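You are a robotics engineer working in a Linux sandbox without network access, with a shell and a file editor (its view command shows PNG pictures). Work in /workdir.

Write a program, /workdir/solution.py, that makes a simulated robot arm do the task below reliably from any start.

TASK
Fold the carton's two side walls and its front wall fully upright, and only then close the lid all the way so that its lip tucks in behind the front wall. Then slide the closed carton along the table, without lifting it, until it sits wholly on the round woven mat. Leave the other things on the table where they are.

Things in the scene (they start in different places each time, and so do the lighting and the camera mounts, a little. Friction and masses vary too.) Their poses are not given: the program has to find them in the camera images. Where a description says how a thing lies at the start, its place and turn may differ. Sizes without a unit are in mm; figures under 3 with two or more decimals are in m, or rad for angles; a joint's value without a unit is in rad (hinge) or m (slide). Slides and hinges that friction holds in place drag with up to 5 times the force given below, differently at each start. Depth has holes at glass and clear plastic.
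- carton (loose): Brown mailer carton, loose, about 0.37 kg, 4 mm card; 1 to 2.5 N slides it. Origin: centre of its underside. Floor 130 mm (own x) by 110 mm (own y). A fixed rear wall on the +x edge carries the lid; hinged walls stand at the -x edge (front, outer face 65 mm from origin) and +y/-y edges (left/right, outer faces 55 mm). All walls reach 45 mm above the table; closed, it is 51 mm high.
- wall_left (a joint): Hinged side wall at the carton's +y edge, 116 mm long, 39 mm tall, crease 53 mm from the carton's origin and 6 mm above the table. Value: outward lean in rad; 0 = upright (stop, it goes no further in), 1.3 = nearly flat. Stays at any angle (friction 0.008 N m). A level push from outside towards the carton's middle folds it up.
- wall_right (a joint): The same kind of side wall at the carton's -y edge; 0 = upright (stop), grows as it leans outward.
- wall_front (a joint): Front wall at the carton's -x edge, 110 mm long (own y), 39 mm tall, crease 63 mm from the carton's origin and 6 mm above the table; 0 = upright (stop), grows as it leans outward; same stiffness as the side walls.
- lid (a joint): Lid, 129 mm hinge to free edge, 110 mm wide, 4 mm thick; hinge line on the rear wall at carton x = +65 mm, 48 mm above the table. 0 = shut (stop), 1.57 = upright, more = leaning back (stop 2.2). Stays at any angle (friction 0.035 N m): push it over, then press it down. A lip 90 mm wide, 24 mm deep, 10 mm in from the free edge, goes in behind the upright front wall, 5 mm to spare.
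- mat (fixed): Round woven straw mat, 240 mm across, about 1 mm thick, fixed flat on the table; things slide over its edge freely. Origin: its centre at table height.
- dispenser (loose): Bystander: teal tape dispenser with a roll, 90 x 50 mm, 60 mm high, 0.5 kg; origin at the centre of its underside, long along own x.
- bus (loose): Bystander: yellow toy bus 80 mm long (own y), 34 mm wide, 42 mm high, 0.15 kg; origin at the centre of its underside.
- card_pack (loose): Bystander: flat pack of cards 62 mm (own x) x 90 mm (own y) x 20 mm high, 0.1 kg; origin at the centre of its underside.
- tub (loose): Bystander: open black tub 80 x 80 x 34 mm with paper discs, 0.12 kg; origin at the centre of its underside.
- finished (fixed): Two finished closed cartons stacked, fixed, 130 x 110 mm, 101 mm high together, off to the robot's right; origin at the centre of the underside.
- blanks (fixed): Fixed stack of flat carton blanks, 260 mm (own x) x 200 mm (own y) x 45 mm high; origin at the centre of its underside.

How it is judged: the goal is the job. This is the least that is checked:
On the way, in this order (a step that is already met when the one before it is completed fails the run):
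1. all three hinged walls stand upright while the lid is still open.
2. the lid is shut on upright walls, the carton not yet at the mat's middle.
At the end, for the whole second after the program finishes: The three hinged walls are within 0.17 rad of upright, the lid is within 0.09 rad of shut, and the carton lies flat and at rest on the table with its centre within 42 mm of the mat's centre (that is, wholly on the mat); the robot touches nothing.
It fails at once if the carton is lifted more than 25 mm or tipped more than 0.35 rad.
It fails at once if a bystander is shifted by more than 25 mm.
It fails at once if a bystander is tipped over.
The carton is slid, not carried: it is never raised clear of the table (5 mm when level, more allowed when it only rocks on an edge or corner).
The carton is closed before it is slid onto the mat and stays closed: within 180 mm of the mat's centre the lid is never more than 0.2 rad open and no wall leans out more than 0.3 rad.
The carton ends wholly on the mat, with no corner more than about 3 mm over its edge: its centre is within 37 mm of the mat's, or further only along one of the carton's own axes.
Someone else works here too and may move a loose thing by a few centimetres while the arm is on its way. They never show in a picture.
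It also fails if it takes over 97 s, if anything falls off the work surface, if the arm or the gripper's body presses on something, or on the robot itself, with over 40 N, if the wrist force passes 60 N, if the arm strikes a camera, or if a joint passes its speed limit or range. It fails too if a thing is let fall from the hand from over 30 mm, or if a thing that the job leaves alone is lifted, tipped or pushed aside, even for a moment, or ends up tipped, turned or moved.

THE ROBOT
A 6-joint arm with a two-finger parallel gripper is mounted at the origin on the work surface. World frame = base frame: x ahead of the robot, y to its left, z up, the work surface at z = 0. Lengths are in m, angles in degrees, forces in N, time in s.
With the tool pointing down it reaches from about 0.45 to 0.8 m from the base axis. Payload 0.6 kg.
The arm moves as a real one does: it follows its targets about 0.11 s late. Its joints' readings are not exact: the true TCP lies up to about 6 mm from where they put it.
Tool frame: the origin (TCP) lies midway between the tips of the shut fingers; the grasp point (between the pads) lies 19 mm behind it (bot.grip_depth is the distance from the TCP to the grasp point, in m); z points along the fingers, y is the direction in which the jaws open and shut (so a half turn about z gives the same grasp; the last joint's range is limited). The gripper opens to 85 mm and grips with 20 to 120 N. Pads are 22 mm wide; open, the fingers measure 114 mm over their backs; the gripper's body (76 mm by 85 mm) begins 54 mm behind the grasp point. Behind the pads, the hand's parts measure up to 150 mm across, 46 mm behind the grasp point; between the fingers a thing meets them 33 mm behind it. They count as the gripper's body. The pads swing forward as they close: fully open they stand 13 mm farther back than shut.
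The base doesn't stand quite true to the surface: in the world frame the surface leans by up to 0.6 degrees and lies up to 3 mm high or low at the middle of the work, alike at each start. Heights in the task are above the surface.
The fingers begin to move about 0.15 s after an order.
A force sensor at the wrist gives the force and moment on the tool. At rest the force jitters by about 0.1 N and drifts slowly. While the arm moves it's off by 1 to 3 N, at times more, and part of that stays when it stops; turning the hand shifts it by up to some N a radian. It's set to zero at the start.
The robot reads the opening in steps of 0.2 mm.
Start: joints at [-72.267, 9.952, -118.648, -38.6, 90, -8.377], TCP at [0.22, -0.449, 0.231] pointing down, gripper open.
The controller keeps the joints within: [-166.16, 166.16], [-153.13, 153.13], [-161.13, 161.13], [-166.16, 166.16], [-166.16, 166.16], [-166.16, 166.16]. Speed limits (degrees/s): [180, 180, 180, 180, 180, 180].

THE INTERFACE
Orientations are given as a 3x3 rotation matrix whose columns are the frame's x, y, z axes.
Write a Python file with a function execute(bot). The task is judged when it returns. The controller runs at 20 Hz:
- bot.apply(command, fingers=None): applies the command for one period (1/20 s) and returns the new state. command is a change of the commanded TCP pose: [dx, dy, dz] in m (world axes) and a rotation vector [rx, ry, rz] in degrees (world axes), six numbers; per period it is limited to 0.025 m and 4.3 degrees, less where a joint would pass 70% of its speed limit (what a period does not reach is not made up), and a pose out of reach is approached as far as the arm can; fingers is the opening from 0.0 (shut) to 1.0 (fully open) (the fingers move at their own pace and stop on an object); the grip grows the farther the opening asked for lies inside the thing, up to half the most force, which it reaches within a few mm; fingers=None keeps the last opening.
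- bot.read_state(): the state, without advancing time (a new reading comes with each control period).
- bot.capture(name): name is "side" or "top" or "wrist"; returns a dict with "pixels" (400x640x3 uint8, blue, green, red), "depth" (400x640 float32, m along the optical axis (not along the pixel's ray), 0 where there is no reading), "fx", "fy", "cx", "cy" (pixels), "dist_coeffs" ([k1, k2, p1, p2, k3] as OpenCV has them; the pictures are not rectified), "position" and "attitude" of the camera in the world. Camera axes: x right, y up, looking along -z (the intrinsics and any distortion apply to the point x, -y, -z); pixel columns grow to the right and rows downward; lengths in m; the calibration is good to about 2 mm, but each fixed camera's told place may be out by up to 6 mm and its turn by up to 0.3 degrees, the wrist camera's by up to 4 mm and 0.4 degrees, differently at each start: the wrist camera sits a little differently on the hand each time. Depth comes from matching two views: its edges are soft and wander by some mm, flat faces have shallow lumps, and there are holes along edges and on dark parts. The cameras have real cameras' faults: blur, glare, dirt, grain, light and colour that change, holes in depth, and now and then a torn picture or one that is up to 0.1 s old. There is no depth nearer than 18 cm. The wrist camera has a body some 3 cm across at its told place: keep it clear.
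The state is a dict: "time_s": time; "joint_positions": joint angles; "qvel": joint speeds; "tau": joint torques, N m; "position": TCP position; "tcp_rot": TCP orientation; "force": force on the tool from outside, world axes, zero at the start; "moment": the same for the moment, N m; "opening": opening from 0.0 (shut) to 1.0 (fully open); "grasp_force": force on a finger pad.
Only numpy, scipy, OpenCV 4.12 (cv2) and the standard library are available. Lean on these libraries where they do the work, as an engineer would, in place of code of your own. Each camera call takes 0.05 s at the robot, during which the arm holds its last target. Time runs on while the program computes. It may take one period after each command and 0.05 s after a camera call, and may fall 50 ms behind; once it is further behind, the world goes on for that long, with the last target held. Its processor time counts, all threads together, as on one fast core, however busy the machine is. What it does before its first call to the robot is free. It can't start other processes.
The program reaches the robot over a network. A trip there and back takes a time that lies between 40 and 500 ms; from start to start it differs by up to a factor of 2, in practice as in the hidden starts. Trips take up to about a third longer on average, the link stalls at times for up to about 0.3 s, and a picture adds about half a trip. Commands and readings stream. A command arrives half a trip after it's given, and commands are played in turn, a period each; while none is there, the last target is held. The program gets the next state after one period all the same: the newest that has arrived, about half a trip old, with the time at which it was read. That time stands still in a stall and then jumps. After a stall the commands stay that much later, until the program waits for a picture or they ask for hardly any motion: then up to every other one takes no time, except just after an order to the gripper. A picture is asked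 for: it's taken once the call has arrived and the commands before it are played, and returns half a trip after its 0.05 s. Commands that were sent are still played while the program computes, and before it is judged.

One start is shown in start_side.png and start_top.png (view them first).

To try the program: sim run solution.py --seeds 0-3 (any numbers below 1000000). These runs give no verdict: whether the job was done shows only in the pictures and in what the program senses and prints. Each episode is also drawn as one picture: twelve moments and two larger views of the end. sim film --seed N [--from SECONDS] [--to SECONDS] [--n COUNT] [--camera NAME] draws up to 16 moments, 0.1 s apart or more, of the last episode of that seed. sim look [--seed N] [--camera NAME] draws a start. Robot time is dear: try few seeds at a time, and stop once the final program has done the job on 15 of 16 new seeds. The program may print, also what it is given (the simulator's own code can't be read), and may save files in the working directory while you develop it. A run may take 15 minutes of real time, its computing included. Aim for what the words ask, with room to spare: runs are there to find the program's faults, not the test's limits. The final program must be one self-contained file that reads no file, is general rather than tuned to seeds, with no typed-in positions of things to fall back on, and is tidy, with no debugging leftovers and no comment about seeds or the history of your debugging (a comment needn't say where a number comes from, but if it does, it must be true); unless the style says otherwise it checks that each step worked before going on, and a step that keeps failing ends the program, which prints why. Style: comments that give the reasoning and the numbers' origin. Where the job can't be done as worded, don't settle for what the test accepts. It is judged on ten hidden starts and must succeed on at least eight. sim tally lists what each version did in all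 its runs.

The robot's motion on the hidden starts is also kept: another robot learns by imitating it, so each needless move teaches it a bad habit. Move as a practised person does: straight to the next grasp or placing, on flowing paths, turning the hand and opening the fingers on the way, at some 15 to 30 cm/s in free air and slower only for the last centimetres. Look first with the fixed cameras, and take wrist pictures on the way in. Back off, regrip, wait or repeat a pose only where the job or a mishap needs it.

View /workdir/start_side.png

View /workdir/start_top.png

```bash
cd /workdir; ls -la; sim --help; sim run --help; sim look --help; sim film --help; nproc; python3 -c "import matplotlib; print(1)"
```

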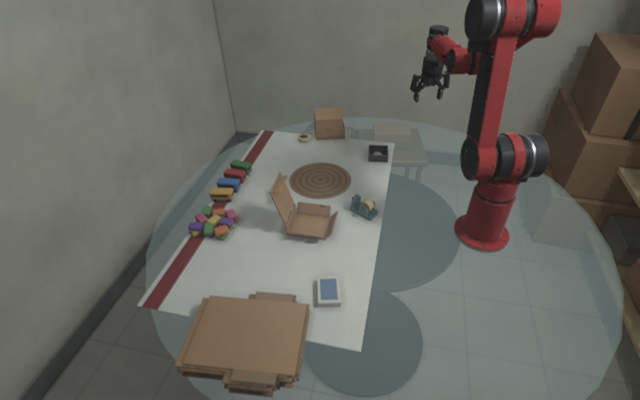

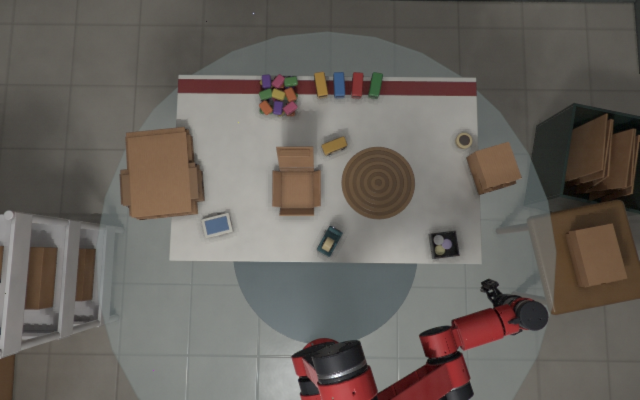

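```text
total 544
drwxr-xr-x  3 agent agent   4096 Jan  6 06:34 .
drwxr-xr-x 23 root  root    4096 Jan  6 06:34 ..
drwxr-xr-x  2 agent agent   4096 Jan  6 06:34 pics
-rw-r--r--  1 agent agent 282457 Jan  1  1970 start_side.png
-rw-r--r--  1 agent agent 258119 Jan  1  1970 start_top.png
usage: sim [-h] {run,look,film,tally} ...

positional arguments:
  {run,look,film,tally}

options:
  -h, --help            show this help message and exit
usage: sim run [-h] [--seeds SEEDS] [--film] program

positional arguments:
  program

options:
  -h, --help     show this help message and exit
  --seeds SEEDS
  --film
usage: sim look [-h] [--seed SEED] [--camera CAMERA]

options:
  -h, --help       show this help message and exit
  --seed SEED
  --camera CAMERA
usage: sim film [-h] [--seed SEED] [--from START] [--to STOP] [--n N]
                [--camera CAMERA]

options:
  -h, --help       show this help message and exit
  --seed SEED
  --from START
  --to STOP
  --n N
  --camera CAMERA
4
Traceback (most recent call last):
  File "<string>", line 1, in <module>
    import matplotlib; print(1)
    ^^^^^^^^^^^^^^^^^
ModuleNotFoundError: No module named 'matplotlib'
```

```bash
cd /workdir; mkdir -p data; cat > cap.py <<'E'
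import pickle,time,os,numpy as np
def execute(bot):
    d={'s':bot.read_state()}
    print(d['s'], bot.grip_depth, [a for a in dir(bot) if not a.startswith('_')])
    for n in ('top','side','wrist'):
        d[n]=bot.capture(n)
        print(n,{k:v for k,v in d[n].items() if k not in('pixels','depth')}, bot.read_state()['time_s'])
    d['top2']=bot.capture('top')
    pickle.dump(d,open('/workdir/data/c%d.pkl'%(time.time()*1000),'wb'))
E
sim run cap.py --seeds 0-5; ls data pics
```

```text
seed 0: ran (2.51 s)
  peaks (forces smoothed over 0.04 s; joint_speed as a share of its limit): {'wrist_N': 0.05, 'joint_speed': 0.0}
  printed:
    {'time_s': 0.0, 'joint_positions': array([ -72.2686684 ,    9.95356618, -118.65329192,  -38.31070953,
             90.00082913,   -8.37705751]), 'qvel': array([ 0.04368389, -0.04783393, -0.0101894 , -0.01047758, -0.05554795,
            0.00109145]), 'tau': array([ 1.31833488e-01, -2.43238685e+01,  1.74412613e+01, -4.65380970e+00,
           -1.36528501e-02,  2.46841194e-02]), 'position': array([ 0.21925625, -0.44802284,  0.23018995]), 'tcp_rot': array([[ 4.39258233e-01, -8.98359488e-01, -1.56037803e-03],
           [-8.98346298e-01, -4.39260342e-01,  4.92761099e-03],
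           [-5.11217827e-03, -7.62733872e-04, -9.99986642e-01]]), 'force': array([0., 0., 0.]), 'moment': array([-6.21704036e-05, -8.74757440e-04,  5.29149873e-04]), 'grasp_force': 0.0, 'opening': 0.9987470725995315} 0.0187 ['PlanningError', 'apply', 'capture', 'grip_depth', 'read_state']
    top {'fx': 505.43333333333334, 'fy': 504.8444444444445, 'cx': 315.96666666666664, 'cy': 187.2888888888889, 'dist_coeffs': array([0., 0., 0., 0., 0.]), 'position': array([0.34100443, 0.01976854, 1.63147661]), 'attitude': array([[-0.00733468,  0.99105418, -0.13325845],
           [-0.99993243, -0.00606702,  0.00991633],
           [ 0.00901914,  0.13332218,  0.99103171]])} 0.2
    side {'fx': 383.9888888888889, 'fy': 383.9888888888889, 'cx': 319.5, 'cy': 199.5, 'dist_coeffs': array([-0.,  0.,  0.,  0.,  0.]), 'position': array([0.27214928, 1.01544326, 0.87011717]), 'attitude': array([[-0.95973364,  0.18486336, -0.21151096],
           [-0.28040665, -0.5853227 ,  0.76076898],
           [ 0.01683614,  0.78944466,  0.6135908 ]])} 0.525
    wrist {'fx': 392.96, 'fy': 391.87, 'cx': 312.03, 'cy': 202.01, 'dist_coeffs': array([-0.05149,  0.05464, -0.00058,  0.00043, -0.01781]), 'position': array([ 0.2527988 , -0.514996  ,  0.37131326]), 'attitude': array([[-8.98509075e-01,  4.19190323e-01,  1.30234079e-01],
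           [-4.38954851e-01, -8.58245009e-01, -2.65958914e-01],
           [ 2.85345222e-04, -2.96133379e-01,  9.55146555e-01]])} 0.825
seed 1: ran (2.44 s)
  peaks (forces smoothed over 0.04 s; joint_speed as a share of its limit): {'wrist_N': 0.05, 'joint_speed': 0.0}
  printed:
    {'time_s': 0.0, 'joint_positions': array([ -72.26847342,    9.95374487, -118.65356384,  -38.31090362,
             90.00088421,   -8.37654178]), 'qvel': array([ 0.00514118, -0.020664  , -0.00196891,  0.01039954,  0.05170441,
            0.04972351]), 'tau': array([  0.14523761, -24.40492321,  17.47185414,  -4.64463016,
             0.0546516 ,   0.05752056]), 'position': array([ 0.21925757, -0.44802073,  0.23018707]), 'tcp_rot': array([[ 4.39253197e-01, -8.98361950e-01, -1.56084269e-03],
           [-8.98348736e-01, -4.39255305e-01,  4.93216292e-03],
           [-5.11647593e-03, -7.64287267e-04, -9.99986619e-01]]), 'force': array([0., 0., 0.]), 'moment': array([0.01013894, 0.0067589 , 0.00382046]), 'grasp_force': 0.0, 'opening': 0.9987470725995315} 0.0187 ['PlanningError', 'apply', 'capture', 'grip_depth', 'read_state']
    top {'fx': 505.43333333333334, 'fy': 504.8444444444445, 'cx': 315.96666666666664, 'cy': 187.2888888888889, 'dist_coeffs': array([0., 0., 0., 0., 0.]), 'position': array([0.32347453, 0.03051352, 1.6524286 ]), 'attitude': array([[-0.02000735,  0.99002256, -0.13948134],
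           [-0.99979405, -0.01933693,  0.00616023],
           [ 0.00340162,  0.13957587,  0.99020554]])} 0.2
    side {'fx': 383.9888888888889, 'fy': 383.9888888888889, 'cx': 319.5, 'cy': 199.5, 'dist_coeffs': array([-0.,  0.,  0.,  0.,  0.]), 'position': array([0.27169965, 1.02989004, 0.8844169 ]), 'attitude': array([[-0.96759946,  0.14357334, -0.20769686],
           [-0.251973  , -0.6017017 ,  0.75793448],
           [-0.01615237,  0.78571099,  0.61838284]])} 0.4917
    wrist {'fx': 392.96, 'fy': 391.87, 'cx': 312.03, 'cy': 202.01, 'dist_coeffs': array([-0.05149,  0.05464, -0.00058,  0.00043, -0.01781]), 'position': array([ 0.25280421, -0.5149937 ,  0.37131199]), 'attitude': array([[-8.98508242e-01,  4.19192225e-01,  1.30233700e-01],
           [-4.38956555e-01, -8.58244162e-01, -2.65958833e-01],
           [ 2.84437952e-04, -2.96133140e-01,  9.55146629e-01]])} 0.7917
seed 2: ran (2.22 s)
  peaks (forces smoothed over 0.04 s; joint_speed as a share of its limit): {'wrist_N': 0.05, 'joint_speed': 0.0}
  printed:
    {'time_s': 0.0, 'joint_positions': array([ -72.26821098,    9.95375154, -118.65343843,  -38.31072772,
             90.00067208,   -8.37638535]), 'qvel': array([-0.00180929, -0.05546272,  0.08106936,  0.03282887,  0.02469778,
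           -0.03989147]), 'tau': array([ 1.32055541e-01, -2.44594091e+01,  1.74388457e+01, -4.65504194e+00,
           -8.04413864e-03, -4.45658547e-02]), 'position': array([ 0.21925886, -0.44802016,  0.23018732]), 'tcp_rot': array([[ 4.39254857e-01, -8.98361132e-01, -1.56469571e-03],
           [-8.98347915e-01, -4.39256985e-01,  4.93197853e-03],
           [-5.11800133e-03, -7.60754393e-04, -9.99986614e-01]]), 'force': array([0., 0., 0.]), 'moment': array([-0.00015564,  0.00147297,  0.00111075]), 'grasp_force': 0.0, 'opening': 0.9987470725995315} 0.0187 ['PlanningError', 'apply', 'capture', 'grip_depth', 'read_state']
    top {'fx': 505.43333333333334, 'fy': 504.8444444444445, 'cx': 315.96666666666664, 'cy': 187.2888888888889, 'dist_coeffs': array([0., 0., 0., 0., 0.]), 'position': array([0.33489796, 0.04751189, 1.65761163]), 'attitude': array([[ 0.01448858,  0.99040178, -0.13745686],
           [-0.99950195,  0.01819974,  0.02578038],
           [ 0.02803461,  0.13701488,  0.9901722 ]])} 0.2417
    side {'fx': 383.9888888888889, 'fy': 383.9888888888889, 'cx': 319.5, 'cy': 199.5, 'dist_coeffs': array([-0.,  0.,  0.,  0.,  0.]), 'position': array([0.26794838, 1.03399973, 0.9061363 ]), 'attitude': array([[-0.95916488,  0.17782014, -0.21996076],
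           [-0.28282749, -0.59370144,  0.75334402],
           [ 0.00336872,  0.78479207,  0.61974999]])} 0.4333
    wrist {'fx': 392.96, 'fy': 391.87, 'cx': 312.03, 'cy': 202.01, 'dist_coeffs': array([-0.05149,  0.05464, -0.00058,  0.00043, -0.01781]), 'position': array([ 0.25280664, -0.51499158,  0.37131104]), 'attitude': array([[-8.98508895e-01,  4.19190786e-01,  1.30233832e-01],
           [-4.38955220e-01, -8.58244779e-01, -2.65959048e-01],
           [ 2.84924252e-04, -2.96133391e-01,  9.55146551e-01]])} 0.6583
seed 3: ran (2.02 s)
  peaks (forces smoothed over 0.04 s; joint_speed as a share of its limit): {'wrist_N': 0.05, 'joint_speed': 0.0}
  printed:
    {'time_s': 0.0, 'joint_positions': array([ -72.26840009,    9.95371646, -118.65363318,  -38.31074988,
             90.00114663,   -8.37664451]), 'qvel': array([-0.01098815, -0.00264119,  0.05172561,  0.04392369, -0.02008497,
           -0.02680272]), 'tau': array([ 8.03210661e-02, -2.45509507e+01,  1.74249203e+01, -4.58569511e+00,
            2.11242189e-02, -8.90484779e-03]), 'position': array([ 0.21925883, -0.44801908,  0.23018623]), 'tcp_rot': array([[ 4.39255953e-01, -8.98360608e-01, -1.55752124e-03],
           [-8.98347372e-01, -4.39258041e-01,  4.93679207e-03],
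           [-5.11917325e-03, -7.69320196e-04, -9.99986601e-01]]), 'force': array([0., 0., 0.]), 'moment': array([-0.00798182,  0.00125017,  0.00608474]), 'grasp_force': 0.0, 'opening': 0.9987470725995315} 0.0187 ['PlanningError', 'apply', 'capture', 'grip_depth', 'read_state']
    top {'fx': 505.43333333333334, 'fy': 504.8444444444445, 'cx': 315.96666666666664, 'cy': 187.2888888888889, 'dist_coeffs': array([0., 0., 0., 0., 0.]), 'position': array([0.34792656, 0.03072174, 1.65867464]), 'attitude': array([[ 0.02328771,  0.99312769, -0.11469558],
           [-0.99971893,  0.02364358,  0.00174319],
           [ 0.00444303,  0.11462275,  0.99339916]])} 0.1333
    side {'fx': 383.9888888888889, 'fy': 383.9888888888889, 'cx': 319.5, 'cy': 199.5, 'dist_coeffs': array([-0.,  0.,  0.,  0.,  0.]), 'position': array([0.25169505, 1.03930242, 0.87059363]), 'attitude': array([[-0.96210378,  0.16875734, -0.21418981],
           [-0.27252008, -0.56787215,  0.7766943 ],
           [ 0.00944043,  0.80563155,  0.5923417 ]])} 0.325
    wrist {'fx': 392.96, 'fy': 391.87, 'cx': 312.03, 'cy': 202.01, 'dist_coeffs': array([-0.05149,  0.05464, -0.00058,  0.00043, -0.01781]), 'position': array([ 0.25280235, -0.51499355,  0.37130865]), 'attitude': array([[-8.98507912e-01,  4.19192281e-01,  1.30235800e-01],
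           [-4.38957232e-01, -8.58241809e-01, -2.65965308e-01],
           [ 2.83205078e-04, -2.96139880e-01,  9.55144540e-01]])} 0.5
seed 4: ran (2.24 s)
  peaks (forces smoothed over 0.04 s; joint_speed as a share of its limit): {'wrist_N': 0.05, 'joint_speed': 0.0}
  printed:
    {'time_s': 0.0, 'joint_positions': array([ -72.26842747,    9.95375308, -118.65349349,  -38.31059353,
             90.00092488,   -8.3766578 ]), 'qvel': array([ 0.00972113, -0.0172909 ,  0.02977268, -0.01215954, -0.03479922,
            0.0143495 ]), 'tau': array([  0.12127578, -24.50736841,  17.42464344,  -4.6305297 ,
            -0.06332327,  -0.03386551]), 'position': array([ 0.21925785, -0.44801977,  0.2301864 ]), 'tcp_rot': array([[ 4.39255730e-01, -8.98360710e-01, -1.56148846e-03],
           [-8.98347473e-01, -4.39257838e-01,  4.93649973e-03],
           [-5.12065345e-03, -7.65626580e-04, -9.99986596e-01]]), 'force': array([0., 0., 0.]), 'moment': array([ 0.00141591, -0.00264823,  0.01239241]), 'grasp_force': 0.0, 'opening': 0.9987470725995315} 0.0187 ['PlanningError', 'apply', 'capture', 'grip_depth', 'read_state']
    top {'fx': 505.43333333333334, 'fy': 504.8444444444445, 'cx': 315.96666666666664, 'cy': 187.2888888888889, 'dist_coeffs': array([0., 0., 0., 0., 0.]), 'position': array([0.32452668, 0.01743888, 1.6559261 ]), 'attitude': array([[ 0.011953  ,  0.98992464, -0.14108978],
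           [-0.99992763,  0.01164117, -0.00303533],
           [-0.00136229,  0.14111585,  0.98999215]])} 0.1833
    side {'fx': 383.9888888888889, 'fy': 383.9888888888889, 'cx': 319.5, 'cy': 199.5, 'dist_coeffs': array([-0.,  0.,  0.,  0.,  0.]), 'position': array([0.28731618, 1.00286728, 0.89919979]), 'attitude': array([[-0.97082317,  0.15492283, -0.18303359],
           [-0.23972827, -0.6088188 ,  0.75622089],
           [ 0.00572159,  0.77803508,  0.62819477]])} 0.3917
    wrist {'fx': 392.96, 'fy': 391.87, 'cx': 312.03, 'cy': 202.01, 'dist_coeffs': array([-0.05149,  0.05464, -0.00058,  0.00043, -0.01781]), 'position': array([ 0.25280472, -0.51499298,  0.37131133]), 'attitude': array([[-8.98508282e-01,  4.19192041e-01,  1.30234023e-01],
           [-4.38956475e-01, -8.58243875e-01, -2.65959891e-01],
           [ 2.84283129e-04, -2.96134232e-01,  9.55146290e-01]])} 0.65
seed 5: ran (2.33 s)
  peaks (forces smoothed over 0.04 s; joint_speed as a share of its limit): {'wrist_N': 0.05, 'joint_speed': 0.0}
  printed:
    {'time_s': 0.0, 'joint_positions': array([ -72.2683854 ,    9.95354633, -118.65354419,  -38.31104722,
             90.00096192,   -8.3769028 ]), 'qvel': array([ 0.03095776,  0.02833332,  0.01845324, -0.03702703,  0.00810351,
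            0.00021512]), 'tau': array([  0.12738986, -24.62065665,  17.36273179,  -4.60204008,
            -0.07991326,   0.02873661]), 'position': array([ 0.21925885, -0.44802119,  0.23018945]), 'tcp_rot': array([[ 4.39260248e-01, -8.98358508e-01, -1.55763532e-03],
           [-8.98345325e-01, -4.39262344e-01,  4.92655936e-03],
           [-5.11002706e-03, -7.64747273e-04, -9.99986651e-01]]), 'force': array([0., 0., 0.]), 'moment': array([-0.01192634, -0.00419463, -0.00101748]), 'grasp_force': 0.0, 'opening': 0.9987470725995315} 0.0187 ['PlanningError', 'apply', 'capture', 'grip_depth', 'read_state']
    top {'fx': 505.43333333333334, 'fy': 504.8444444444445, 'cx': 315.96666666666664, 'cy': 187.2888888888889, 'dist_coeffs': array([0., 0., 0., 0., 0.]), 'position': array([0.33343803, 0.0422829 , 1.64340473]), 'attitude': array([[-0.01615   ,  0.99136731, -0.13011544],
           [-0.99967384, -0.01343471,  0.02171913],
           [ 0.01978357,  0.13042376,  0.99126094]])} 0.1167
    side {'fx': 383.9888888888889, 'fy': 383.9888888888889, 'cx': 319.5, 'cy': 199.5, 'dist_coeffs': array([-0.,  0.,  0.,  0.,  0.]), 'position': array([0.25471858, 1.02662377, 0.88986967]), 'attitude': array([[-0.96565087,  0.14112992, -0.21817594],
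           [-0.2589736 , -0.591353  ,  0.76369779],
           [-0.02123839,  0.79396724,  0.60758946]])} 0.525
    wrist {'fx': 392.96, 'fy': 391.87, 'cx': 312.03, 'cy': 202.01, 'dist_coeffs': array([-0.05149,  0.05464, -0.00058,  0.00043, -0.01781]), 'position': array([ 0.25280481, -0.51499261,  0.37131208]), 'attitude': array([[-8.98508205e-01,  4.19192343e-01,  1.30233578e-01],
           [-4.38956632e-01, -8.58244197e-01, -2.65958592e-01],
           [ 2.84407230e-04, -2.96132870e-01,  9.55146712e-01]])} 0.7333
6 run
data:
c1799217298385.pkl
c1799217298756.pkl
c1799217298801.pkl
c1799217298952.pkl
c1799217301991.pkl
c1799217302538.pkl

pics:
```

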